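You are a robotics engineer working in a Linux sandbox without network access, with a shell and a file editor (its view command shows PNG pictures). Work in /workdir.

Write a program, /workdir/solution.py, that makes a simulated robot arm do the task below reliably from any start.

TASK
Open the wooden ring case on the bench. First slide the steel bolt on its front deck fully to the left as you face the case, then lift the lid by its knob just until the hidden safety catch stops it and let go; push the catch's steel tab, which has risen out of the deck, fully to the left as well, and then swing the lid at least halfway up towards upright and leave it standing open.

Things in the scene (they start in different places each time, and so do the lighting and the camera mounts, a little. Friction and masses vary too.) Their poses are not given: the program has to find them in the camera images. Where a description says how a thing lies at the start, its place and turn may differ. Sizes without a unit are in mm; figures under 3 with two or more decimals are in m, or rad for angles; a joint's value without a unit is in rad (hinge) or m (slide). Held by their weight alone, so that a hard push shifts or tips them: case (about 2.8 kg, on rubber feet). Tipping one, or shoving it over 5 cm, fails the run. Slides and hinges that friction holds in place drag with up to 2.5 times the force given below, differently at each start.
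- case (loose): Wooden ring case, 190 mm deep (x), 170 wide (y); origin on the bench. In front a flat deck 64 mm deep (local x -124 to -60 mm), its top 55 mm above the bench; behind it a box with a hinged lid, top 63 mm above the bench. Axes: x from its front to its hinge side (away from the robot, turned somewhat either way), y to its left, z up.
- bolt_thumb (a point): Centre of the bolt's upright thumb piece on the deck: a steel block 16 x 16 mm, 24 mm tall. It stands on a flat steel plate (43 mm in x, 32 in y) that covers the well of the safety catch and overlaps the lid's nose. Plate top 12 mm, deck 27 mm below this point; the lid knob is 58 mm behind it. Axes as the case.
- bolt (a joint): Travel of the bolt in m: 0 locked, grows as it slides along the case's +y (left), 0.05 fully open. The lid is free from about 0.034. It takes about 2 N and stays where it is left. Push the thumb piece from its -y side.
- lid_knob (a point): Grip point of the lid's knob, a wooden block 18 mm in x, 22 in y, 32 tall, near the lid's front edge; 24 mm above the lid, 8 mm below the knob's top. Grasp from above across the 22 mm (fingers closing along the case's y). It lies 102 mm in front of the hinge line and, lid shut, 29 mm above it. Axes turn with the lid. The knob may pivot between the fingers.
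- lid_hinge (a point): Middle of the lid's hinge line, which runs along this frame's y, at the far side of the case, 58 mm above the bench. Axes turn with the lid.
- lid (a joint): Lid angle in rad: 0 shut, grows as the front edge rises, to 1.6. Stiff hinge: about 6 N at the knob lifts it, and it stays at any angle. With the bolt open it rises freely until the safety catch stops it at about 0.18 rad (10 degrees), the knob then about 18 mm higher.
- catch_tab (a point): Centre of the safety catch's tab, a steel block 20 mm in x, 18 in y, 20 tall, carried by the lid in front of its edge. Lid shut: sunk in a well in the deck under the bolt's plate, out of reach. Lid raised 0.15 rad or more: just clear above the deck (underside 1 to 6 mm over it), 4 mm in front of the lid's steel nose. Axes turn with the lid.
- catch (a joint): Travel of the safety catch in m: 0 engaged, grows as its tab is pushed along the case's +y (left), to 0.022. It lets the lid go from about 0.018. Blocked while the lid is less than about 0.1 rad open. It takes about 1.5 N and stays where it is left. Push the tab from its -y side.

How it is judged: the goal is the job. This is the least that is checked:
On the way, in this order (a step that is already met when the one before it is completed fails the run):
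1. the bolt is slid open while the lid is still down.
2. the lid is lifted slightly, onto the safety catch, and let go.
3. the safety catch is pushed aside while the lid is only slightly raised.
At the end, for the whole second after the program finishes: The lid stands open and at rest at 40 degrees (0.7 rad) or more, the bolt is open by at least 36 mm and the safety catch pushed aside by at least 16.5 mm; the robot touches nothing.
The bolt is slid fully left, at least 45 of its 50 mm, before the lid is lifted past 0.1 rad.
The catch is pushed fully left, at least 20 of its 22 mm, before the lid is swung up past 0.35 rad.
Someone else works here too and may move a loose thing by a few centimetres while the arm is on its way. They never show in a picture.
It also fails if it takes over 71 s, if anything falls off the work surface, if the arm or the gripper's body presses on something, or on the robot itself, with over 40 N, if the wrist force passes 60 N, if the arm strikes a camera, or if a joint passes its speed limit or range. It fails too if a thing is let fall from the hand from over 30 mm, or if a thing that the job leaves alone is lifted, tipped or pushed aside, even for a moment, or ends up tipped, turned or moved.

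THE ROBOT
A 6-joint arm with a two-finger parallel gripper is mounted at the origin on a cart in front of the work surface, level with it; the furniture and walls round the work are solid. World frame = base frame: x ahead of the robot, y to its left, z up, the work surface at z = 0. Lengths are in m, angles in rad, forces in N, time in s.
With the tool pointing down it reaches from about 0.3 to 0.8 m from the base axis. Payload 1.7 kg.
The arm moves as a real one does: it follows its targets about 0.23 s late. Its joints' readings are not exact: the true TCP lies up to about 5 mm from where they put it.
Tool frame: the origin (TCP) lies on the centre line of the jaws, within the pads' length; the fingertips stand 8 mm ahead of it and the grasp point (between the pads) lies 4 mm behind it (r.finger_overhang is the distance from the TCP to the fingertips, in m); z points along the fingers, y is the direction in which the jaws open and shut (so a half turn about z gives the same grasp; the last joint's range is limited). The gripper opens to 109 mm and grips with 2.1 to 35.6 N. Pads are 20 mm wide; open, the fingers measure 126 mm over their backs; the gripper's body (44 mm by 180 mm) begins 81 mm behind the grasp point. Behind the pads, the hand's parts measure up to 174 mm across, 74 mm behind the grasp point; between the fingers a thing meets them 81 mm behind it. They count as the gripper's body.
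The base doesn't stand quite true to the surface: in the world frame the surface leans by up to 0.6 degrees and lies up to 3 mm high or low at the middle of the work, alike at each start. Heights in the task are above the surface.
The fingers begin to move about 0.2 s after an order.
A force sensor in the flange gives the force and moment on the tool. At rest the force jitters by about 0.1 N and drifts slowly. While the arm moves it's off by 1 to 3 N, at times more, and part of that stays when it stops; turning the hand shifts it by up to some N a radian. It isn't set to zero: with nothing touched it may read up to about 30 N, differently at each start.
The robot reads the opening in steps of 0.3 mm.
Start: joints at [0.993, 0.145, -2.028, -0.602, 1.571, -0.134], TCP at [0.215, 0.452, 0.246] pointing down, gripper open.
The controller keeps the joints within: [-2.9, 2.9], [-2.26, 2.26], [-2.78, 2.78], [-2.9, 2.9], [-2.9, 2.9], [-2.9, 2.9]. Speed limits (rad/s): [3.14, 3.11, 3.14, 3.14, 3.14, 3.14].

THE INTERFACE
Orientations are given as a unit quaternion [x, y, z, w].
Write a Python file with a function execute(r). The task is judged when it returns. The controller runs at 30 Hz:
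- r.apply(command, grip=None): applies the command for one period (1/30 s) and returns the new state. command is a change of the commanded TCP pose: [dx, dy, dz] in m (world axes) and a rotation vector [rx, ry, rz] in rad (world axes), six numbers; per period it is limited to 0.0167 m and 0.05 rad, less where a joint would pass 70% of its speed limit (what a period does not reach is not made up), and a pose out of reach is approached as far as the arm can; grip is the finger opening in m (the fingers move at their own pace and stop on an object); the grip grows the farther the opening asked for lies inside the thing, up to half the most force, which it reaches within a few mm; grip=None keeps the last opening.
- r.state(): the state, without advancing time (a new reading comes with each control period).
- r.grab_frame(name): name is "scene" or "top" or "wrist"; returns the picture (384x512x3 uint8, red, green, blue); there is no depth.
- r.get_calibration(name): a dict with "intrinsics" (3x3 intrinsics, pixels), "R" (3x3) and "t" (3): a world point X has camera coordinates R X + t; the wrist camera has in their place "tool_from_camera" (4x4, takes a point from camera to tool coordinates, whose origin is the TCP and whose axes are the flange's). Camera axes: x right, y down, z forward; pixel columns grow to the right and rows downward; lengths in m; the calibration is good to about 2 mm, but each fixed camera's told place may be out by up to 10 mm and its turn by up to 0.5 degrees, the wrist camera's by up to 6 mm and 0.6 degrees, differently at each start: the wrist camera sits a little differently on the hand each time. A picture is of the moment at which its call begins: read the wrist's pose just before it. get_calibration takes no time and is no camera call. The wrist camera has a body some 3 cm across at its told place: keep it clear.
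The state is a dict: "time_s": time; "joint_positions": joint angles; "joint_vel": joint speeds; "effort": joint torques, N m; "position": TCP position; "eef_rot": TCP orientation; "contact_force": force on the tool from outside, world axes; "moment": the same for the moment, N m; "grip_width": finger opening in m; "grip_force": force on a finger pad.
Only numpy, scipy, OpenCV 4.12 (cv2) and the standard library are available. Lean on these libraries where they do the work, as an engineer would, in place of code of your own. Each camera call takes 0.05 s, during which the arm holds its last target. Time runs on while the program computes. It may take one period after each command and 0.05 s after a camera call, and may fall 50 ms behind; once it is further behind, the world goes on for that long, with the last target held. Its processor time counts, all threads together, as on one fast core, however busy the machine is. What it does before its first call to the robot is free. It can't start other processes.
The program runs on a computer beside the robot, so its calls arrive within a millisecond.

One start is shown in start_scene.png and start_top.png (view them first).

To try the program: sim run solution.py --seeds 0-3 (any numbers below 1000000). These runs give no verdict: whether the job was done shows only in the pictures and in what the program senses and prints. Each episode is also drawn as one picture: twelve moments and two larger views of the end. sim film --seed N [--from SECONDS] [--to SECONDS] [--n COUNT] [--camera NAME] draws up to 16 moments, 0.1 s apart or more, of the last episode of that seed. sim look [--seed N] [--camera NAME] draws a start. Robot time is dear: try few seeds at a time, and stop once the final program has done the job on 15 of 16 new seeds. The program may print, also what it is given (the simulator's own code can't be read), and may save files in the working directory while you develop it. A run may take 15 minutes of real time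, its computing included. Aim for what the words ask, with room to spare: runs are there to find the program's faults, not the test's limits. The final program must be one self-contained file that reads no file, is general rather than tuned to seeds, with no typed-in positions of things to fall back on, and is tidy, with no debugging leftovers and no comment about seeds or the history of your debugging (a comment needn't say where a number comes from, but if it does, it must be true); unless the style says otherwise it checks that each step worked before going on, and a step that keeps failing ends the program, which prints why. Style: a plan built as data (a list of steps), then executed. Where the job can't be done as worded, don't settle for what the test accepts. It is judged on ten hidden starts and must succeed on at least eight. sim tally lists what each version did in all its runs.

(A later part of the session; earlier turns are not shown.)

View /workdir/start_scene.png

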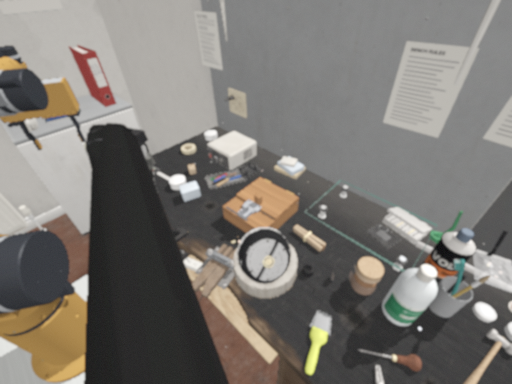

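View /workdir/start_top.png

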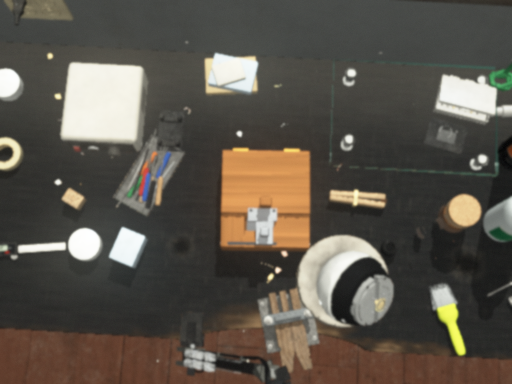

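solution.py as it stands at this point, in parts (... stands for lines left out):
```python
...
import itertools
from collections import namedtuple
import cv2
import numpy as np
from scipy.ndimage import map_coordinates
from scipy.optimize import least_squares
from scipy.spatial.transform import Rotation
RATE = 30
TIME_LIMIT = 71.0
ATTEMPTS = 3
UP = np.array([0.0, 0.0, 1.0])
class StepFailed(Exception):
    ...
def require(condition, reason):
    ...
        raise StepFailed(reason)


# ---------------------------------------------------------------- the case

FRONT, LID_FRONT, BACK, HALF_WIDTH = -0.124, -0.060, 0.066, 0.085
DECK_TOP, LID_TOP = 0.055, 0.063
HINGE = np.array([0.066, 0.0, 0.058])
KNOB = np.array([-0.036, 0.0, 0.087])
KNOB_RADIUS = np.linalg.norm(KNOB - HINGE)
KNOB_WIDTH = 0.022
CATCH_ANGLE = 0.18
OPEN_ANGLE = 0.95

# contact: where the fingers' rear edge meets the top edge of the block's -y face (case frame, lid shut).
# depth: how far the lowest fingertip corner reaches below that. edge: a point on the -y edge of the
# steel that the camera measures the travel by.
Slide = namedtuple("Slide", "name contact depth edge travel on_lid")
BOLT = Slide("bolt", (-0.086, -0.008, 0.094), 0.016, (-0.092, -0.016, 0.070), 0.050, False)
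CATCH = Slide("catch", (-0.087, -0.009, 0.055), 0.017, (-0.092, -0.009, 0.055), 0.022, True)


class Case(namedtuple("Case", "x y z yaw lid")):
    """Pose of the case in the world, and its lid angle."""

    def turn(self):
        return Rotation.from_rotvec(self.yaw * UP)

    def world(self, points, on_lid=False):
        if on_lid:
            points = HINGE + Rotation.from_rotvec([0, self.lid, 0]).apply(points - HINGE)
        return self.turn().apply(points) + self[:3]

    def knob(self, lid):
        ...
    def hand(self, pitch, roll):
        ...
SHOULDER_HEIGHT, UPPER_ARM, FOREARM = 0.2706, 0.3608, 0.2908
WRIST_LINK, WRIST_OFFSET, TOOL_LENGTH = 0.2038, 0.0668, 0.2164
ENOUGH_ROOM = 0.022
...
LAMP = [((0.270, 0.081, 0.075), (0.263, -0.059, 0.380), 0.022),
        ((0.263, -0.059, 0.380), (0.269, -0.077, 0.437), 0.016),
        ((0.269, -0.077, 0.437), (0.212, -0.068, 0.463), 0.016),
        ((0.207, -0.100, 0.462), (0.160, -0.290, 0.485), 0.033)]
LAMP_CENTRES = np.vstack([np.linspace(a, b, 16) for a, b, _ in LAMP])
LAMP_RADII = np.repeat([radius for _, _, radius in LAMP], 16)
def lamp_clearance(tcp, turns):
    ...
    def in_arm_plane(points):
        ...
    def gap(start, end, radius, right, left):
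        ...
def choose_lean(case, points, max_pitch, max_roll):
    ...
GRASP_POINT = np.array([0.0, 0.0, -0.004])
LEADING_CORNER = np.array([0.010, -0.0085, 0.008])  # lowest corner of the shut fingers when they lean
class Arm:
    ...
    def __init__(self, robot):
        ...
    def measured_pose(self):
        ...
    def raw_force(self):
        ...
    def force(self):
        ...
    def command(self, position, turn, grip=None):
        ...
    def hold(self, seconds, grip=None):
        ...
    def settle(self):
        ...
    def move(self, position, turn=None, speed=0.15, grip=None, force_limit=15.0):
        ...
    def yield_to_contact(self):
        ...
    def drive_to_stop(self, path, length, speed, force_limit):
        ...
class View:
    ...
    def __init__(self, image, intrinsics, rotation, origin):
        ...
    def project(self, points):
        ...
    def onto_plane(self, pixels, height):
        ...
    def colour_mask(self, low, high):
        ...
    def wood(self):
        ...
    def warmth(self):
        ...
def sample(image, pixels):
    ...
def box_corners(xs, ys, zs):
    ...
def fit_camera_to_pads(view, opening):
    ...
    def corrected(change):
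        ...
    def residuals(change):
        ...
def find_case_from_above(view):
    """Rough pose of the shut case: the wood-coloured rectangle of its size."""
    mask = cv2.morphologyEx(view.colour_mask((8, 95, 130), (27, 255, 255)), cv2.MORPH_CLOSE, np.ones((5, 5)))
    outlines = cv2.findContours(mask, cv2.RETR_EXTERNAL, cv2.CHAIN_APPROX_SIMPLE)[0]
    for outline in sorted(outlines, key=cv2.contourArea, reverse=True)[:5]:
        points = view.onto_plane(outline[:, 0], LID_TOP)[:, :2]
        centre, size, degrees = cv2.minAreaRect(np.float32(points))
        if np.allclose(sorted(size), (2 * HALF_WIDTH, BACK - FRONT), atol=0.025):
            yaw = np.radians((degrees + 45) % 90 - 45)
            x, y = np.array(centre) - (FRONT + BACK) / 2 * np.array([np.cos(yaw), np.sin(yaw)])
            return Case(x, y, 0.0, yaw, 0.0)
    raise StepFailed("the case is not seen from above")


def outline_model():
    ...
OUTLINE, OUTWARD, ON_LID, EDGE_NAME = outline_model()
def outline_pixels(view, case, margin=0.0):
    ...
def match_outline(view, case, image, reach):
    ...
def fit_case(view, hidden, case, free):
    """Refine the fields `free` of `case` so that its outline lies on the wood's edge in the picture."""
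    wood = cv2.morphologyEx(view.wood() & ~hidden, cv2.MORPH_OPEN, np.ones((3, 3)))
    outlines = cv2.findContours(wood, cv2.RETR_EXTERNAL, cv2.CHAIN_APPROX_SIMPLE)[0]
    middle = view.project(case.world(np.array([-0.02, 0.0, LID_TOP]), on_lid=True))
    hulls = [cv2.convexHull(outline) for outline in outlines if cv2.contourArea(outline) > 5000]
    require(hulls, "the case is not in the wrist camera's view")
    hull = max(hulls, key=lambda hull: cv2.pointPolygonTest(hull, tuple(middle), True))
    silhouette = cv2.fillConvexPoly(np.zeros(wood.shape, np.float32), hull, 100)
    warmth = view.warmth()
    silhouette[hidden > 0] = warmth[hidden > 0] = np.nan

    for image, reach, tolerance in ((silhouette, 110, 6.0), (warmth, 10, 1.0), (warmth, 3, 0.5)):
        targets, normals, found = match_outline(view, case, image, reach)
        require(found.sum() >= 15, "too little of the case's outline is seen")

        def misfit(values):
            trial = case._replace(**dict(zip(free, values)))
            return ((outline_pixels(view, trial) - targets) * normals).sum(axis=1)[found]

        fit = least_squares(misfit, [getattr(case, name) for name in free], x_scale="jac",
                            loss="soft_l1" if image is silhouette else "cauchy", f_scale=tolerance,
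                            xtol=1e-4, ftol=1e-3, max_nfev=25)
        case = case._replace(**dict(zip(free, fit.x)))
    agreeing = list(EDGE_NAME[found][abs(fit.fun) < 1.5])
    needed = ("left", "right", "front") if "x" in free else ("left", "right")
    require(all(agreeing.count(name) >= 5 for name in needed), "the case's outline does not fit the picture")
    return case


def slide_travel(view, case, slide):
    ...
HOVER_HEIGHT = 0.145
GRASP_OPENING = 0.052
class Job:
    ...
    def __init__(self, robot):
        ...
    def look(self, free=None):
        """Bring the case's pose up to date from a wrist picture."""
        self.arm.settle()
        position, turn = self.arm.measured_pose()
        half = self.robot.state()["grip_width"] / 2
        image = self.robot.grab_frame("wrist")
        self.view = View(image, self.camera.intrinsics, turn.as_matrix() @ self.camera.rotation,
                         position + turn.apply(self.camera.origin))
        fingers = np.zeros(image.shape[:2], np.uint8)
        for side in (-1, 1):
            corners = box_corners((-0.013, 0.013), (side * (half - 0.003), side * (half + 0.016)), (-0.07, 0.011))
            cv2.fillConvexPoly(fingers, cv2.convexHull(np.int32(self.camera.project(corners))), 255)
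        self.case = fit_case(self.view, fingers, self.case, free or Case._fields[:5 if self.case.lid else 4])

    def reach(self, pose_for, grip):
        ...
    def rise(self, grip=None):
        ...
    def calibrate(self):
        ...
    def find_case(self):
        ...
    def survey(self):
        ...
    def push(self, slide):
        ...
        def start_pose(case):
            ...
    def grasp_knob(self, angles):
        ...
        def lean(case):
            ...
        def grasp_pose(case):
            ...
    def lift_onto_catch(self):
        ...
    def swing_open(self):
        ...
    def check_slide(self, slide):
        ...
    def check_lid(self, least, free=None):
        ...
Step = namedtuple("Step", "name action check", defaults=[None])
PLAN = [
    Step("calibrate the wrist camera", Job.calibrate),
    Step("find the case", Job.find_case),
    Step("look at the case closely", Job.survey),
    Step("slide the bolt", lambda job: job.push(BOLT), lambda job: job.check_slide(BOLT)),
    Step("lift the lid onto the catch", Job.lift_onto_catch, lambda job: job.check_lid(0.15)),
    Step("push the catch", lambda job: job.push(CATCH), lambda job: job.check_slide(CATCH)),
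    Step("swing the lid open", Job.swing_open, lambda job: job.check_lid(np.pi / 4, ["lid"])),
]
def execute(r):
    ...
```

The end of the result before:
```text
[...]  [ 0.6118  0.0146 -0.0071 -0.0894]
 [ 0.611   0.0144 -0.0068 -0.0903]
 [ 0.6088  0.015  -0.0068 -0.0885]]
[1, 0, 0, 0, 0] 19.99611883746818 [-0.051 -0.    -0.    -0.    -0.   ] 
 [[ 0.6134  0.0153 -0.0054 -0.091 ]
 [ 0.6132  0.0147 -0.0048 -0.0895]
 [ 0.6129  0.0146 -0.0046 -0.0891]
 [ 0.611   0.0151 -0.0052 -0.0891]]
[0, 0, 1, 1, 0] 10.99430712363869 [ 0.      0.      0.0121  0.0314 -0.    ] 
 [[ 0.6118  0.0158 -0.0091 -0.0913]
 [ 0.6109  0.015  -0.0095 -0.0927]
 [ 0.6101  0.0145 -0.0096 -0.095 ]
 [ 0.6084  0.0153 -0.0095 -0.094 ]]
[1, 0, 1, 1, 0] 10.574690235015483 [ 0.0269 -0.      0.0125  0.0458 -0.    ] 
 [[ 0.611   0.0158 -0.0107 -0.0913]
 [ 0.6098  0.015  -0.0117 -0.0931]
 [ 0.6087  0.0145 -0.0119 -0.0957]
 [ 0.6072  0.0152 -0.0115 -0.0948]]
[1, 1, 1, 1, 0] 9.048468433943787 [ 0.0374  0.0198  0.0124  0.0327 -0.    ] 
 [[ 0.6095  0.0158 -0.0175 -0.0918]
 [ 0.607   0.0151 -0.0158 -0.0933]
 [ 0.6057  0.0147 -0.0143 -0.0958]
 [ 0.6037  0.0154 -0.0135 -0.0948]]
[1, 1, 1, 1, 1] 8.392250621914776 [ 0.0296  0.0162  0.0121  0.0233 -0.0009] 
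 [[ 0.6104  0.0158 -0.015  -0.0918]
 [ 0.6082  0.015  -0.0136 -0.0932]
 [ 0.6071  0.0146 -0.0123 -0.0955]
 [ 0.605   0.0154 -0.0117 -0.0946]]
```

```bash
cd /workdir; python3 - <<'E'
s=open('solution.py').read()
def rep(a,b):
    global s
    assert a in s,a
    s=s.replace(a,b)
rep("HINGE = np.array([0.066,","HINGE = np.array([0.062,")
rep("KNOB = np.array([-0.036,","KNOB = np.array([-0.040,")
rep("(-0.086, -0.008, 0.094), 0.016, (-0.092, -0.016","(-0.088, -0.008, 0.094), 0.016, (-0.096, -0.016")
rep("(-0.087, -0.009, 0.055), 0.017, (-0.092, -0.009, 0.055)","(-0.095, -0.009, 0.053), 0.017, (-0.100, -0.009, 0.053)")
rep('"x y z yaw lid")):\n    """Pose of the case in the world, and its lid angle."""','"x y z yaw lid tilt_x tilt_y", defaults=[0.0] * 3)):\n    """Pose of the case in the world (the tilts are those of the bench as the camera sees it), and its lid angle."""')
rep("""            points = HINGE + Rotation.from_rotvec([0, self.lid, 0]).apply(points - HINGE)
        return self.turn().apply(points) + self[:3]""","""            points = HINGE + Rotation.from_rotvec([0, self.lid, 0]).apply(points - HINGE)
        return Rotation.from_euler("xyz", [self.tilt_x, self.tilt_y, self.yaw]).apply(points) + self[:3]""")
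rep("return Case(x, y, 0.0, yaw, 0.0)","return Case(x, y, 0.0, yaw)")
rep("""            return ((outline_pixels(view, trial) - targets) * normals).sum(axis=1)[found]
""","""            across = ((outline_pixels(view, trial) - targets) * normals).sum(axis=1)[found]
            return np.r_[across, trial.tilt_x / 0.015, trial.tilt_y / 0.015]
""")
rep("abs(fit.fun) < 1.5])","abs(fit.fun[:-2]) < 1.5])")
rep("""    for image, reach, tolerance in ((silhouette, 110, 6.0), (warmth, 10, 1.0), (warmth, 3, 0.5)):
""","""    rough = [name for name in free if name in ("x", "y", "yaw")] or free
    passes = [(silhouette, 110, 6.0, rough), (silhouette, 25, 3.0, rough), (warmth, 12, 2.0, free),
              (warmth, 6, 1.0, free), (warmth, 3, 0.5, free)]
    for image, reach, tolerance, fields in passes:
""")
rep("dict(zip(free, values))","dict(zip(fields, values))")
rep("for name in free], x_scale","for name in fields], x_scale")
rep("dict(zip(free, fit.x))","dict(zip(fields, fit.x))")
rep("""        self.case = fit_case(self.view, fingers, self.case, free or Case._fields[:5 if self.case.lid else 4])""",
"""        free = free or ["x", "y", "z", "yaw"] + (["lid"] if self.case.lid else ["tilt_x", "tilt_y"])
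        self.case = fit_case(self.view, fingers, self.case, free)""")
open('solution.py','w').write(s)
E
cat > devtail.py <<'E'

import pickle,os,time
class Proxy:
    def __init__(s,r): s.r=r; s.log=[]; s.shots=[]; s.notes=[]; s.job=None
    def state(s): return s.r.state()
    def get_calibration(s,n): return s.r.get_calibration(n)
    def grab_frame(s,n):
        st=s.r.state(); im=s.r.grab_frame(n); s.shots.append([n,st,s.r.get_calibration(n),im]); return im
    def apply(s,c,g=None):
        st=s.r.apply(c,g); a=s.job.arm; s.log.append((st,a.position+c[:3],a.force_zero,tuple(s.job.case or ()))); return st
_execute=execute; _init=Job.__init__; _look=Job.look
def init(j,r): r.job=j; _init(j,r)
def look(j,*a,**k):
    pre=tuple(j.case)
    try: _look(j,*a,**k)
    finally:
        j.robot.shots[-1]+=[pre,tuple(j.case)]; print('   look %.1f'%j.robot.state()['time_s'],np.round(np.array(j.case)*1000,1))
Job.__init__=init; Job.look=look
def execute(r):
    np.set_printoptions(suppress=True,linewidth=200)
    p=Proxy(r)
    try: _execute(p)
    finally:
        T=r.get_calibration('wrist'); j=p.job; print('told',T['tool_from_camera'][:3,3].round(4),T['intrinsics'].ravel()[[0,2,5]].round(1),'fit',j.camera.origin.round(4))
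        c=p.log[-1][3]; n='d/run_%.0f_%.0f.pkl'%(T['intrinsics'][0,0]*100%1000,T['intrinsics'][0,2]*100%1000); print(n)
        pickle.dump((p.shots,p.log,(j.camera.intrinsics,j.camera.rotation,j.camera.origin)),open(n,'wb'))
E
cat > touch.py <<'E'
def touch(j):
    a=j.arm
    for pitch in (0.15,0.5):
        c=j.case; turn=c.hand(pitch,0.0); tgt=c.world(np.array([0.0,0.04,LID_TOP]))-turn.apply([0.01,0,0.008])
        a.move(tgt+[0,0,0.07],turn); j.look(); c=j.case; tgt=c.world(np.array([0.0,0.04,LID_TOP]))-turn.apply([0.01,0,0.008])
        a.move(tgt+[0,0,0.008]); a.settle(); L=[]
        while a.force()[2]<5 and a.position[2]>tgt[2]-0.01:
            a.command(a.position-[0,0,0.004/30],a.turn); L.append((a.measured_pose()[0][2]-tgt[2],a.position[2]-tgt[2],a.force()[2]))
        a.yield_to_contact(); print('touch',pitch,(np.array(L[-12::2])*[1000,1000,1]).round(1).tolist()); a.move(tgt+[0,0,0.07],force_limit=99)
def views(j):
    a=j.arm
    for p,pi,ro in (((-.1,0,.19),0.15,0.1),((-.1,.02,.16),0.3,0.5),((-.12,.05,.19),-0.1,0.5)):
        c=j.case
        assert lamp_clearance(c.world(np.array(p)),c.hand(pi,ro))>0.01
        a.move(c.world(np.array(p)),c.hand(pi,ro),grip=0.1); a.hold(.4)
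        try: j.look()
        except StepFailed as e: print(e)
        j.case=c
PLAN=PLAN[:3]+[Step('touch',touch)]+PLAN[3:5]+[Step('views',views)]
E
cat solution.py touch.py devtail.py > dev.py; sim run dev.py --seeds 4
```

```text
seed 4: ran (35.22 s)
  peaks (forces smoothed over 0.04 s; joint_speed as a share of its limit): {'wrist_N': 12.83, 'joint_speed': 0.51}
  printed:
      0.8 s  done: calibrate the wrist camera 
      0.9 s  done: find the case 
       look 4.4 [643.8  10.1  -7.8 176.6   0.   11.5   4.6]
      4.4 s  done: look at the case closely 
       look 6.4 [643.1  11.1  -8.8 178.1   0.    6.4  14.6]
    touch 0.15 [[4.9, 3.2, -0.9], [4.6, 2.9, -0.5], [4.4, 2.7, -0.7], [4.1, 2.4, 0.7], [4.0, 2.1, 2.5], [4.0, 1.9, 4.5]]
       look 11.0 [643.3  11.   -6.3 179.1   0.    1.2  10.9]
    touch 0.5 [[2.5, 0.8, -0.4], [2.2, 0.5, 0.1], [2.0, 0.3, 0.1], [1.8, 0.0, 2.1], [1.7, -0.3, 3.1], [1.6, -0.5, 4.6]]
     14.9 s  done: touch 
       look 16.6 [643.8  10.8  -6.6 182.2   0.   -0.1   1.9]
       look 23.8 [642.2  10.   -8.8 177.8   0.   13.5  27.7]
     23.8 s  done: slide the bolt 50.5 mm
       look 25.0 [642.1  11.1  -8.8 178.3   0.   14.   20.7]
       look 33.9 [652.   13.   -9.1 177.9 114.5  14.   20.7]
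    lift the lid onto the catch: the lid is only 0.11 rad open
    told [ 0.0794  0.0233 -0.1541] [425.4 258.3 191.7] fit [ 0.0772  0.0234 -0.1564]
    d/run_541_827.pkl
seed 4 drawn, picture: /workdir/pics/film_5_4.png
1 run
```

View /workdir/pics/film_5_4.png

```bash
cd /workdir; cat > show.py <<'E'
import sys,pickle,numpy as np,cv2
from solution import *
def load(f):
    shots,log,cam=pickle.load(open(f,'rb')); return shots,log,View(None,*cam)
def view(s,cam):
    t=Rotation.from_quat(s[1]['eef_rot']); return View(s[3],cam.intrinsics,t.as_matrix()@cam.rotation,s[1]['position']+t.apply(cam.origin))
def trace(log,t0,t1,k=3):
    np.set_printoptions(precision=1,suppress=True,linewidth=200)
    for st,cmd,f0,c in log[::k]:
        if t0<=st['time_s']<=t1:
            c=Case(*c);R=c.turn().inv();print('%.2f'%st['time_s'],R.apply(cmd-c[:3])*1000,R.apply(st['position']-c[:3])*1000,R.apply(st['contact_force']-f0),'%.1f %.1f'%(st['grip_width']*1000,st['grip_force']))
if __name__=='__main__':
    shots,log,cam=load(sys.argv[1])
    if len(sys.argv)>2: trace(log,*map(float,sys.argv[2:4]),*map(int,sys.argv[4:])); sys.exit()
    out=[]
    for s in shots:
        if len(s)<6: continue
        v=view(s,cam);c=Case(*s[5]);im=np.ascontiguousarray(s[3][...,::-1])
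        P=np.vstack([outline_pixels(v,c),v.project(c.world(np.vstack([box_corners((-.049,-.031),(-.011,.011),(.095,)),box_corners((-.109,-.089),(-.009,.009),(.053,))]),True))])
        for p in P: cv2.circle(im,tuple(np.int32(p+.5)),1,(0,255,0),-1)
        cv2.putText(im,'%.1f'%s[1]['time_s'],(5,20),0,.6,(0,255,255)); out.append(im)
    out+=[out[0]*0]*(-len(out)%3)
    cv2.imwrite('m.png',np.vstack([np.hstack(out[i:i+3]) for i in range(0,len(out),3)]))
E
python3 show.py d/run_541_827.pkl;python3 show.py d/run_541_827.pkl 17 34
```

View /workdir/m.png

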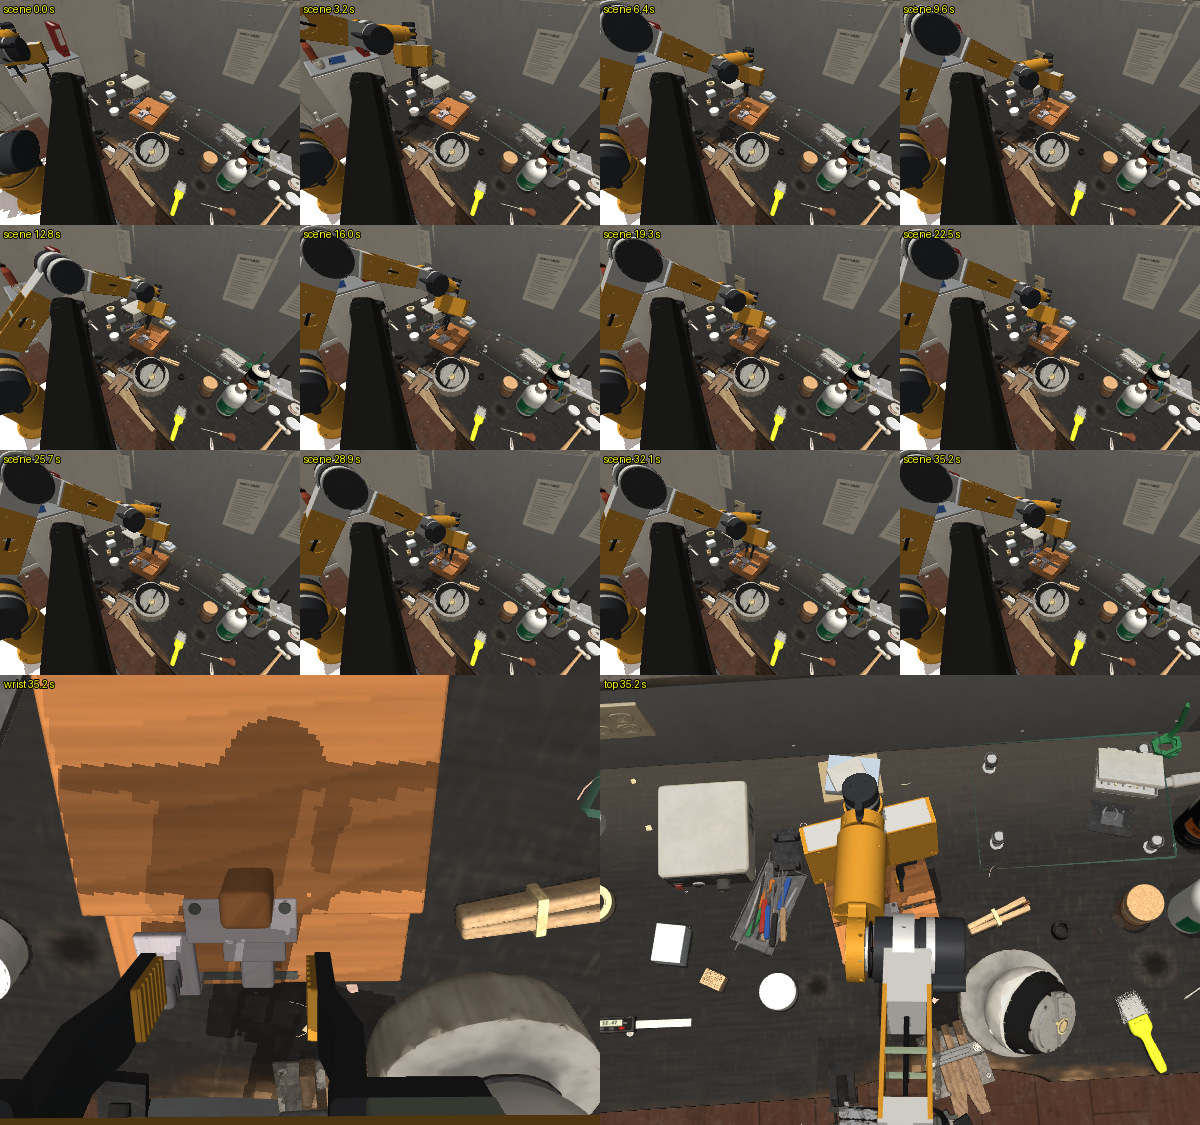

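```text
17.03 [-102.   -23.8  133.9] [-101.4  -23.4  142. ] [1.4 0.2 0.2] 0.6 0.0
17.13 [-102.   -23.8  130.2] [-101.7  -23.4  138.2] [-0.6 -0.2  0.3] 0.6 0.0
17.23 [-102.   -23.8  125.3] [-101.5  -23.5  135.3] [ 0.5 -0.6  0.3] 0.6 0.0
17.33 [-102.   -23.8  119.7] [-101.4  -23.5  131.6] [0.6 0.9 0.2] 0.6 0.0
17.43 [-102.   -23.8  113.7] [-101.5  -23.5  126.8] [ 0.2 -0.1 -0.1] 0.6 0.0
17.53 [-102.   -23.8  107.7] [-101.6  -23.5  121.2] [-0.1  1.6  0.6] 0.6 0.0
17.63 [-102.   -23.8  102.1] [-101.7  -23.4  115.3] [-0.1 -0.7  0.1] 0.6 0.0
17.73 [-102.   -23.8   97.2] [-101.7  -23.4  109.4] [ 0.7 -0.4  0.1] 0.6 0.0
17.83 [-102.   -23.8   93.5] [-101.8  -23.4  103.9] [-0.2 -0.2  0.8] 0.6 0.0
17.93 [-102.   -23.8   91.3] [-101.8  -23.4   99.1] [ 0.4  0.7 -0.1] 0.6 0.0
18.03 [-102.   -23.8   90.8] [-101.8  -23.4   95.3] [ 0.1 -0.5  0.4] 0.6 0.0
18.13 [-102.   -23.8   90.8] [-101.8  -23.4   93.1] [ 0.8 -0.3  0.3] 0.6 0.0
18.23 [-102.   -23.8   90.8] [-101.7  -23.4   92.2] [ 0.7 -0.4  0. ] 0.6 0.0
18.33 [-102.   -23.1   90.8] [-101.6  -23.5   92.1] [0.7 0.2 0.1] 0.6 0.0
18.43 [-102.   -21.1   90.8] [-101.6  -23.5   92. ] [0.5 0.2 0.3] 0.6 0.0
18.53 [-102.   -19.1   90.8] [-101.8  -23.4   91.8] [ 0.9 -0.1  0.5] 0.6 0.0
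18.63 [-102.   -17.1   90.8] [-102.3  -23.1   91.4] [0.2 0.4 0.6] 0.6 0.0
18.73 [-102.   -15.1   90.8] [-102.3  -21.    91. ] [0.1 0.8 0.4] 0.6 0.0
18.83 [-102.   -13.1   90.8] [-102.3  -18.2   90.6] [0.2 1.  0.6] 0.6 0.0
18.93 [-102.   -11.1   90.8] [-102.2  -15.6   90.2] [0.1 0.6 0.9] 0.6 0.0
19.03 [-102.    -9.1   90.8] [-102.3  -13.3   89.7] [0.1 0.2 0.6] 0.6 0.0
19.13 [-102.    -7.1   90.8] [-102.2  -11.3   89.8] [ 0.2 -2.9 -3.1] 0.6 1.6
19.23 [-102.    -5.1   90.8] [-102.2   -9.8   90.3] [-0.4 -2.  -2.9] 0.6 1.6
19.33 [-102.    -3.1   90.8] [-102.1   -7.7   90.8] [-1.1 -3.3 -2.4] 0.6 1.6
19.43 [-102.    -1.1   90.8] [-101.8   -5.6   91.2] [-1.3 -2.7 -2.2] 0.6 1.6
19.53 [-102.     0.9   90.8] [-101.6   -3.4   91.5] [-1.8 -2.3 -1.7] 0.6 1.6
19.63 [-102.     2.9   90.8] [-101.5   -1.3   91.6] [-2.1 -2.5 -1.7] 0.6 1.6
19.73 [-102.     4.9   90.8] [-101.4    0.7   91.6] [-3.  -2.7 -1.7] 0.6 1.6
19.83 [-102.     6.9   90.8] [-101.3    2.7   91.7] [-3.  -2.7 -0.9] 0.6 1.6
19.93 [-102.     8.9   90.8] [-101.2    4.7   91.8] [-2.8 -1.6 -0.9] 0.6 1.6
20.03 [-102.    10.9   90.8] [-101.1    6.7   91.8] [-2.4 -3.  -1.8] 0.6 1.6
20.13 [-102.    12.9   90.8] [-101.1    8.7   91.8] [-1.8 -2.2 -1.7] 0.6 1.6
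20.23 [-102.    14.9   90.8] [-101.1   10.8   91.9] [-1.  -2.3 -1.2] 0.6 1.6
20.33 [-102.    16.9   90.8] [-101.2   12.8   91.9] [-0.4 -2.8 -1.4] 0.6 1.6
20.43 [-102.    18.9   90.8] [-101.2   14.9   91.9] [ 0.7 -2.2 -1.9] 0.6 1.6
20.53 [-102.    20.9   90.8] [-101.2   16.9   91.9] [ 0.3 -3.  -1.6] 0.6 1.6
20.63 [-102.    22.9   90.8] [-101.2   18.9   91.9] [ 0.2 -2.9 -1.4] 0.6 1.6
20.73 [-102.    24.9   90.8] [-101.3   20.9   91.9] [ 0.5 -2.7 -1.4] 0.6 1.6
20.83 [-102.    26.9   90.8] [-101.3   22.9   91.9] [ 1.3 -3.1 -0.8] 0.6 1.6
20.93 [-102.    28.9   90.8] [-101.3   24.9   91.9] [ 1.  -2.5 -1.4] 0.6 1.6
21.03 [-102.    29.8   90.8] [-101.3   26.9   91.9] [ 0.9 -2.1 -0.9] 0.6 1.6
21.13 [-102.    30.2   90.8] [-101.3   28.7   91.9] [ 0.8 -1.9 -0.2] 0.6 1.6
21.23 [-102.    30.6   90.8] [-101.4   29.7   91.9] [ 1.9 -2.7 -0.2] 0.6 1.6
21.33 [-102.    31.    90.8] [-101.4   30.3   91.9] [ 1.9 -2.6 -0.3] 0.6 1.6
21.43 [-102.    31.4   90.8] [-101.4   30.8   91.9] [ 2.4 -2.6  0.2] 0.6 1.6
21.53 [-102.    31.8   90.8] [-101.4   31.2   91.9] [ 2.6 -2.4  0. ] 0.6 1.6
21.63 [-102.    32.2   90.8] [-101.4   31.6   91.9] [ 3.  -2.   0.5] 0.6 1.6
21.73 [-102.    32.6   90.8] [-101.4   32.    91.8] [ 3.5 -2.2  0.8] 0.6 1.6
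21.83 [-102.    33.    90.8] [-101.4   32.4   91.8] [ 3.  -2.   1.3] 0.6 1.7
21.93 [-102.    33.4   90.8] [-101.5   32.8   91.8] [ 3.3 -2.4  1.8] 0.6 1.7
22.03 [-102.    33.8   90.8] [-101.5   33.    91.9] [ 4.5 -3.6  0.7] 0.6 2.6
22.13 [-102.    34.2   90.8] [-101.5   33.1   91.9] [ 3.9 -5.2  0.7] 0.6 3.2
22.23 [-101.5   33.1   91.9] [-101.5   33.2   91.9] [ 4.5 -6.6  0.3] 0.6 3.9
22.33 [-101.5   31.6   91.9] [-101.5   33.2   91.9] [ 4.9 -7.  -0.4] 0.6 4.0
22.43 [-101.5   28.7   91.9] [-101.6   33.2   91.9] [ 8.  -7.1 -1. ] 0.6 4.2
22.53 [-101.5   27.1   91.9] [-101.6   33.2   91.9] [ 8.3 -5.9 -0.9] 0.6 3.7
22.63 [-101.5   27.1   94.1] [-102.6   32.9   91.6] [ 1.7 -0.7  1.1] 0.6 0.9
22.73 [-101.5   27.1   99.9] [-103.7   32.3   91.4] [0.8 1.  0.5] 0.6 0.0
22.83 [-101.5   27.1  108.4] [-104.4   30.9   93.1] [ 0.1  0.7 -0.6] 0.6 0.0
22.93 [-101.5   27.1  118.3] [-103.1   29.4   99.3] [ 0.   0.8 -1.1] 0.6 0.0
23.03 [-101.5   27.1  128.6] [-102.    28.5  108.2] [0.5 1.5 0.5] 0.6 0.0
23.13 [-101.5   27.1  138.1] [-101.4   27.9  118. ] [-0.9  1.3 -0.2] 0.6 0.0
23.23 [-101.5   27.1  145.8] [-101.1   27.7  128. ] [-0.1  1.7  0.9] 0.6 0.0
23.33 [-101.5   27.1  150.6] [-100.9   27.5  137.3] [ 0.2  0.7 -0.7] 0.6 0.0
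23.43 [-101.5   27.1  151.6] [-100.8   27.5  144.8] [0.6 1.  0.7] 0.6 0.0
23.53 [-101.5   27.1  151.6] [-100.8   27.4  149.5] [ 0.1  1.3 -0.5] 0.6 0.0
23.63 [-101.5   27.1  151.6] [-101.1   27.5  151.2] [ 0.3  1.1 -1. ] 0.6 0.0
23.73 [-101.5   27.1  151.6] [-101.3   27.5  151.6] [-0.3  0.7  0. ] 0.6 0.0
23.88 [-98.2  26.3 153.8] [-99.8  27.5 154.1] [-0.1  0.3  0.3] 0.6 0.0
23.98 [-90.4  22.7 153.8] [-99.7  27.4 154.3] [-0.5  0.4 -0. ] 0.6 0.0
24.08 [-78.5  17.2 153.8] [-98.4  26.3 154.7] [-0.4  0.6  0.9] 5.9 0.0
24.18 [-64.9  10.9 153.8] [-89.6  22.8 157.1] [1.7 1.2 0.6] 19.9 0.0
24.28 [-52.1   4.9 153.8] [-78.6  17.8 158. ] [-0.6  1.1  0.7] 35.5 0.0
24.38 [-42.7   0.5 153.8] [-66.7  12.  157.7] [-0.7  0.7  0.6] 48.9 0.0
24.48 [-39.   -1.2 153.8] [-55.3   6.4 157.4] [ 0.6 -0.1 -1.3] 51.6 0.0
24.58 [-39.   -1.2 153.8] [-46.7   2.1 157.2] [-0.6  1.5 -0.2] 51.9 0.0
24.68 [-39.   -1.2 153.8] [-42.1  -0.  156.4] [0.  0.8 0.4] 51.9 0.0
24.78 [-39.   -1.2 153.8] [-40.2  -0.5 155.6] [-0.4 -0.1  0.2] 51.9 0.0
24.88 [-39.   -1.2 153.8] [-39.3  -0.5 155.2] [-0.9 -0.3 -0.1] 51.9 0.0
24.98 [-39.   -1.2 153.8] [-38.9  -0.6 155.1] [-1.  -0.   0.1] 51.9 0.0
25.13 [-39.1  -1.9 149.9] [-38.7  -1.7 154.9] [0.5 0.4 0.1] 51.9 0.0
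25.23 [-39.3  -1.5 142.7] [-36.4  -2.3 155.7] [0.4 0.2 1.4] 51.9 0.0
25.33 [-39.4  -1.2 138.8] [-35.7  -2.3 151.8] [ 0.9 -1.  -0.3] 51.9 0.0
25.43 [-39.4  -1.2 138. ] [-37.   -1.7 145.4] [ 0.8 -0.2  0.1] 51.9 0.0
25.53 [-39.4  -1.2 135.7] [-37.7  -1.4 141.6] [ 0.4 -0.9 -0.3] 51.9 0.0
25.63 [-39.4  -1.2 132.1] [-37.9  -1.3 139.8] [ 1.   0.2 -0. ] 51.9 0.0
25.73 [-39.4  -1.2 127.5] [-37.8  -1.2 138.4] [0.6 0.1 0.7] 51.9 0.0
25.83 [-39.4  -1.2 122.2] [-38.   -1.1 134.8] [ 1.3 -0.4  0.4] 51.9 0.0
25.93 [-39.4  -1.2 116.4] [-38.5  -1.  129.5] [0.4 0.6 0.2] 51.9 0.0
26.03 [-39.4  -1.2 110.4] [-38.8  -1.  123.8] [ 0.7 -0.1  0.6] 51.9 0.0
26.13 [-39.4  -1.2 104.5] [-38.9  -0.9 118. ] [0.6 0.5 0.3] 51.9 0.0
26.23 [-39.4  -1.2  98.8] [-39.   -0.9 112.1] [0.4 0.1 0.5] 51.9 0.0
26.33 [-39.4  -1.2  93.7] [-39.   -0.9 106.2] [-1.2  0.4 -0.5] 51.9 0.0
26.43 [-39.4  -1.2  89.4] [-39.1  -0.9 100.6] [0.6 0.6 1. ] 51.9 0.0
26.53 [-39.4  -1.2  86.2] [-39.1  -0.9  95.5] [ 0.  -0.4  0.3] 51.9 0.0
26.63 [-39.4  -1.2  84.4] [-39.1  -0.9  91.2] [0.5 0.4 0.4] 51.9 0.0
26.73 [-39.4  -1.2  84. ] [-39.2  -0.9  88. ] [0.1 0.3 0.6] 51.9 0.0
26.83 [-39.4  -1.2  84. ] [-39.2  -0.9  86. ] [0.4 0.7 0.2] 51.9 0.0
26.93 [-39.4  -1.2  84. ] [-39.1  -0.9  85.3] [0.1 0.9 0.4] 51.9 0.0
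27.03 [-39.4  -1.2  84. ] [-39.   -0.9  85.2] [-0.4  0.2  0.1] 51.9 0.0
27.13 [-39.4  -1.2  84. ] [-38.9  -0.9  85.1] [-0.1  0.3  0.2] 51.9 0.0
27.23 [-39.4  -1.2  84. ] [-39.   -0.9  85. ] [-0.   0.2  0.5] 50.1 0.0
27.33 [-39.4  -1.2  84. ] [-39.   -0.9  84.9] [0.2 0.1 0.5] 37.5 0.0
27.43 [-39.4  -1.2  84. ] [-39.   -0.8  84.9] [-1.2  0.   2.1] 22.3 2.7
27.53 [-39.4  -1.2  84. ] [-39.   -0.6  84.8] [-1.7  1.   3. ] 22.0 17.8
27.63 [-39.4  -1.2  84. ] [-39.   -0.6  84.8] [-1.7  1.   3.2] 22.0 17.8
27.73 [-39.4  -1.2  84. ] [-39.   -0.6  84.8] [-1.6  0.9  3. ] 22.0 17.8
27.83 [-39.4  -1.2  84. ] [-39.   -0.6  84.8] [-1.7  0.7  3.2] 22.0 17.8
27.93 [-39.3  -1.2  84.3] [-39.   -0.6  84.8] [-1.6  0.9  3.3] 22.0 17.8
28.03 [-39.   -1.2  85.3] [-39.   -0.6  84.8] [-1.8  0.8  3.1] 22.0 17.8
28.13 [-38.7  -1.2  86.2] [-39.   -0.6  84.8] [-1.5  0.7  2.9] 22.0 17.8
28.23 [-38.3  -1.3  87.1] [-39.   -0.6  84.8] [-1.5  0.7  3. ] 22.0 17.8
28.33 [-38.   -1.3  88.1] [-39.1  -0.6  84.8] [0.4 0.1 2.4] 22.0 17.8
28.43 [-37.7  -1.3  89. ] [-39.1  -0.6  85.1] [ 5.8 -1.3 -6.4] 22.0 17.8
28.53 [-37.3  -1.3  90. ] [-39.   -0.6  85.4] [ 5.7 -1.  -8. ] 22.0 17.8
28.63 [-37.   -1.3  90.9] [-38.9  -0.6  85.7] [ 6.  -0.5 -8.7] 22.0 17.8
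28.73 [-36.6  -1.3  91.8] [-38.9  -0.6  86. ] [ 6.5 -0.7 -9.6] 22.0 17.8
28.83 [-36.2  -1.3  92.8] [-38.8  -0.6  86.3] [  6.8  -0.3 -10.3] 22.0 17.8
28.93 [-35.9  -1.4  93.7] [-38.7  -0.6  86.9] [  5.8   0.5 -10.2] 22.0 17.8
29.03 [-35.5  -1.4  94.6] [-38.6  -0.6  87.7] [  5.8   1.7 -10.4] 22.0 17.8
29.13 [-35.1  -1.4  95.5] [-38.4  -0.7  88.5] [  5.2   2.7 -10.7] 22.0 17.8
29.23 [-34.7  -1.4  96.4] [-38.3  -0.7  89.2] [  4.3   3.  -11. ] 22.0 17.8
29.33 [-34.3  -1.4  97.4] [-38.1  -0.7  90. ] [  4.    3.  -11.2] 22.0 17.8
29.43 [-33.8  -1.4  98.3] [-37.9  -0.7  90.7] [  3.    4.3 -11. ] 22.0 17.8
29.53 [-33.7  -1.4  98.6] [-37.7  -0.7  91.5] [  2.    4.2 -10.5] 22.0 17.8
29.63 [-33.5  -1.4  99. ] [-37.5  -0.7  92.1] [  1.4   4.8 -10.9] 22.0 17.8
29.73 [-33.3  -1.4  99.3] [-37.4  -0.7  92.5] [  1.    4.1 -11.3] 22.0 17.8
29.83 [-33.1  -1.4  99.7] [-37.3  -0.8  92.9] [  1.5   4.8 -11.2] 22.0 17.8
29.93 [-33.   -1.4 100.1] [-37.2  -0.8  93.2] [  0.8   4.2 -10.8] 22.0 17.8
30.03 [-32.8  -1.4 100.4] [-37.1  -0.8  93.5] [  0.9   5.1 -10.7] 22.0 17.8
30.13 [-32.6  -1.5 100.8] [-37.   -0.8  93.8] [  0.2   5.6 -10.5] 22.0 17.8
30.23 [-32.4  -1.5 101.1] [-36.9  -0.8  94.1] [  0.8   5.9 -10.5] 22.0 17.8
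30.33 [-32.2  -1.5 101.5] [-36.8  -0.8  94.4] [  0.6   6.4 -10.8] 22.0 17.8
30.43 [-32.1  -1.5 101.8] [-36.7  -0.8  94.7] [  0.6   6.4 -10.9] 22.0 17.8
30.53 [-31.9  -1.5 102.2] [-36.6  -0.8  95. ] [  0.    6.9 -10.6] 22.0 17.8
30.63 [-31.7  -1.5 102.6] [-36.4  -0.8  95.3] [ -0.3   7.5 -10.2] 22.0 17.8
30.73 [-31.5  -1.5 102.9] [-36.3  -0.8  95.6] [ -0.3   8.  -10.1] 22.0 17.8
30.83 [-31.3  -1.5 103.3] [-36.2  -0.8  95.9] [-0.8  8.1 -9.7] 22.0 17.8
30.93 [-31.1  -1.5 103.6] [-36.1  -0.8  96.2] [ -0.8   8.2 -10.4] 22.0 17.8
31.03 [-30.9  -1.5 104. ] [-36.   -0.8  96.5] [ -1.8   7.8 -10. ] 22.0 17.8
31.13 [-30.7  -1.5 104.3] [-35.9  -0.8  96.8] [ -1.4   8.  -10.1] 22.0 17.8
31.23 [-30.5  -1.5 104.7] [-35.7  -0.8  97.1] [-1.9  7.9 -9.8] 22.0 17.8
31.33 [-30.3  -1.5 105. ] [-35.6  -0.8  97.4] [-2.2  7.9 -9.5] 22.0 17.8
31.43 [-30.1  -1.5 105.4] [-35.5  -0.9  97.7] [-2.8  8.4 -9.3] 22.0 17.8
31.53 [-29.9  -1.5 105.7] [-35.3  -0.8  98. ] [-3.7  6.6 -8.7] 22.0 17.8
31.63 [-29.7  -1.5 106. ] [-35.2  -0.8  98.3] [-3.7  6.9 -8.8] 22.0 17.8
31.73 [-29.5  -1.5 106.4] [-35.1  -0.8  98.6] [-4.2  6.8 -8.9] 22.0 17.8
31.83 [-29.3  -1.5 106.7] [-34.9  -0.8  98.9] [-4.1  6.7 -8.7] 22.0 17.8
31.93 [-32.   -1.2 103.1] [-34.8  -0.8  99.2] [-4.5  6.6 -8.1] 22.0 17.8
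32.03 [-34.8  -0.8  99.1] [-34.7  -0.8  99.4] [-4.3  6.6 -8.1] 22.0 17.8
32.13 [-34.8  -0.8  99.1] [-34.8  -0.8  99.1] [-4.4  6.6  0. ] 22.0 17.8
32.23 [-34.8  -0.8  99.1] [-34.5  -1.6  98.9] [-0.4 -0.5 -0.7] 27.2 0.0
32.33 [-34.8  -0.8  99.1] [-34.6  -1.6  98.9] [-0.3 -0.2 -1.5] 41.3 0.0
32.43 [-34.8  -0.8  99.1] [-34.7  -1.6  99.2] [-0.3 -0.5 -1.3] 50.7 0.0
32.53 [-34.8  -0.8  99.1] [-34.7  -1.6  99.7] [-0.4 -0.4 -1.5] 51.9 0.0
32.63 [-34.8  -0.8  99.1] [-34.7  -1.6  99.9] [-0.3 -0.  -1.4] 51.9 0.0
32.73 [-34.8  -0.8 100.2] [-34.7  -1.4  99.9] [-0.1 -0.3 -0.9] 51.9 0.0
32.83 [-34.8  -0.8 105.3] [-34.6  -0.9 100.1] [-0.4 -0.4 -0.9] 51.9 0.0
32.93 [-34.8  -0.8 113.3] [-34.1  -0.9 101.8] [-0.9 -1.6 -1.2] 51.9 0.0
33.03 [-34.8  -0.8 123.1] [-35.5  -0.4 105.2] [-0.1 -1.  -1.8] 51.9 0.0
33.13 [-34.8  -0.8 133.3] [-35.8  -0.2 112.4] [ 1.2 -0.1 -1.3] 51.9 0.0
33.23 [-34.8  -0.8 142.6] [-34.8  -0.5 122.7] [ 0.4 -1.4 -0.4] 51.9 0.0
33.33 [-34.8  -0.8 149.8] [-34.3  -0.6 132.9] [ 0.6 -0.9 -0.1] 51.9 0.0
33.43 [-34.8  -0.8 153.6] [-34.2  -0.6 141.9] [ 0.6 -0.8 -0.6] 51.9 0.0
33.53 [-34.8  -0.8 153.8] [-34.1  -0.6 148.9] [-0.2 -0.4  0. ] 51.9 0.0
33.63 [-34.8  -0.8 153.8] [-34.1  -0.6 152.7] [-0.5 -1.1 -0.6] 51.9 0.0
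33.73 [-34.8  -0.8 153.8] [-34.5  -0.5 153.7] [-0.2 -1.9 -0.7] 51.9 0.0
33.83 [-34.8  -0.8 153.8] [-34.7  -0.5 153.8] [ 0.  -1.4 -0.5] 51.9 0.0
```

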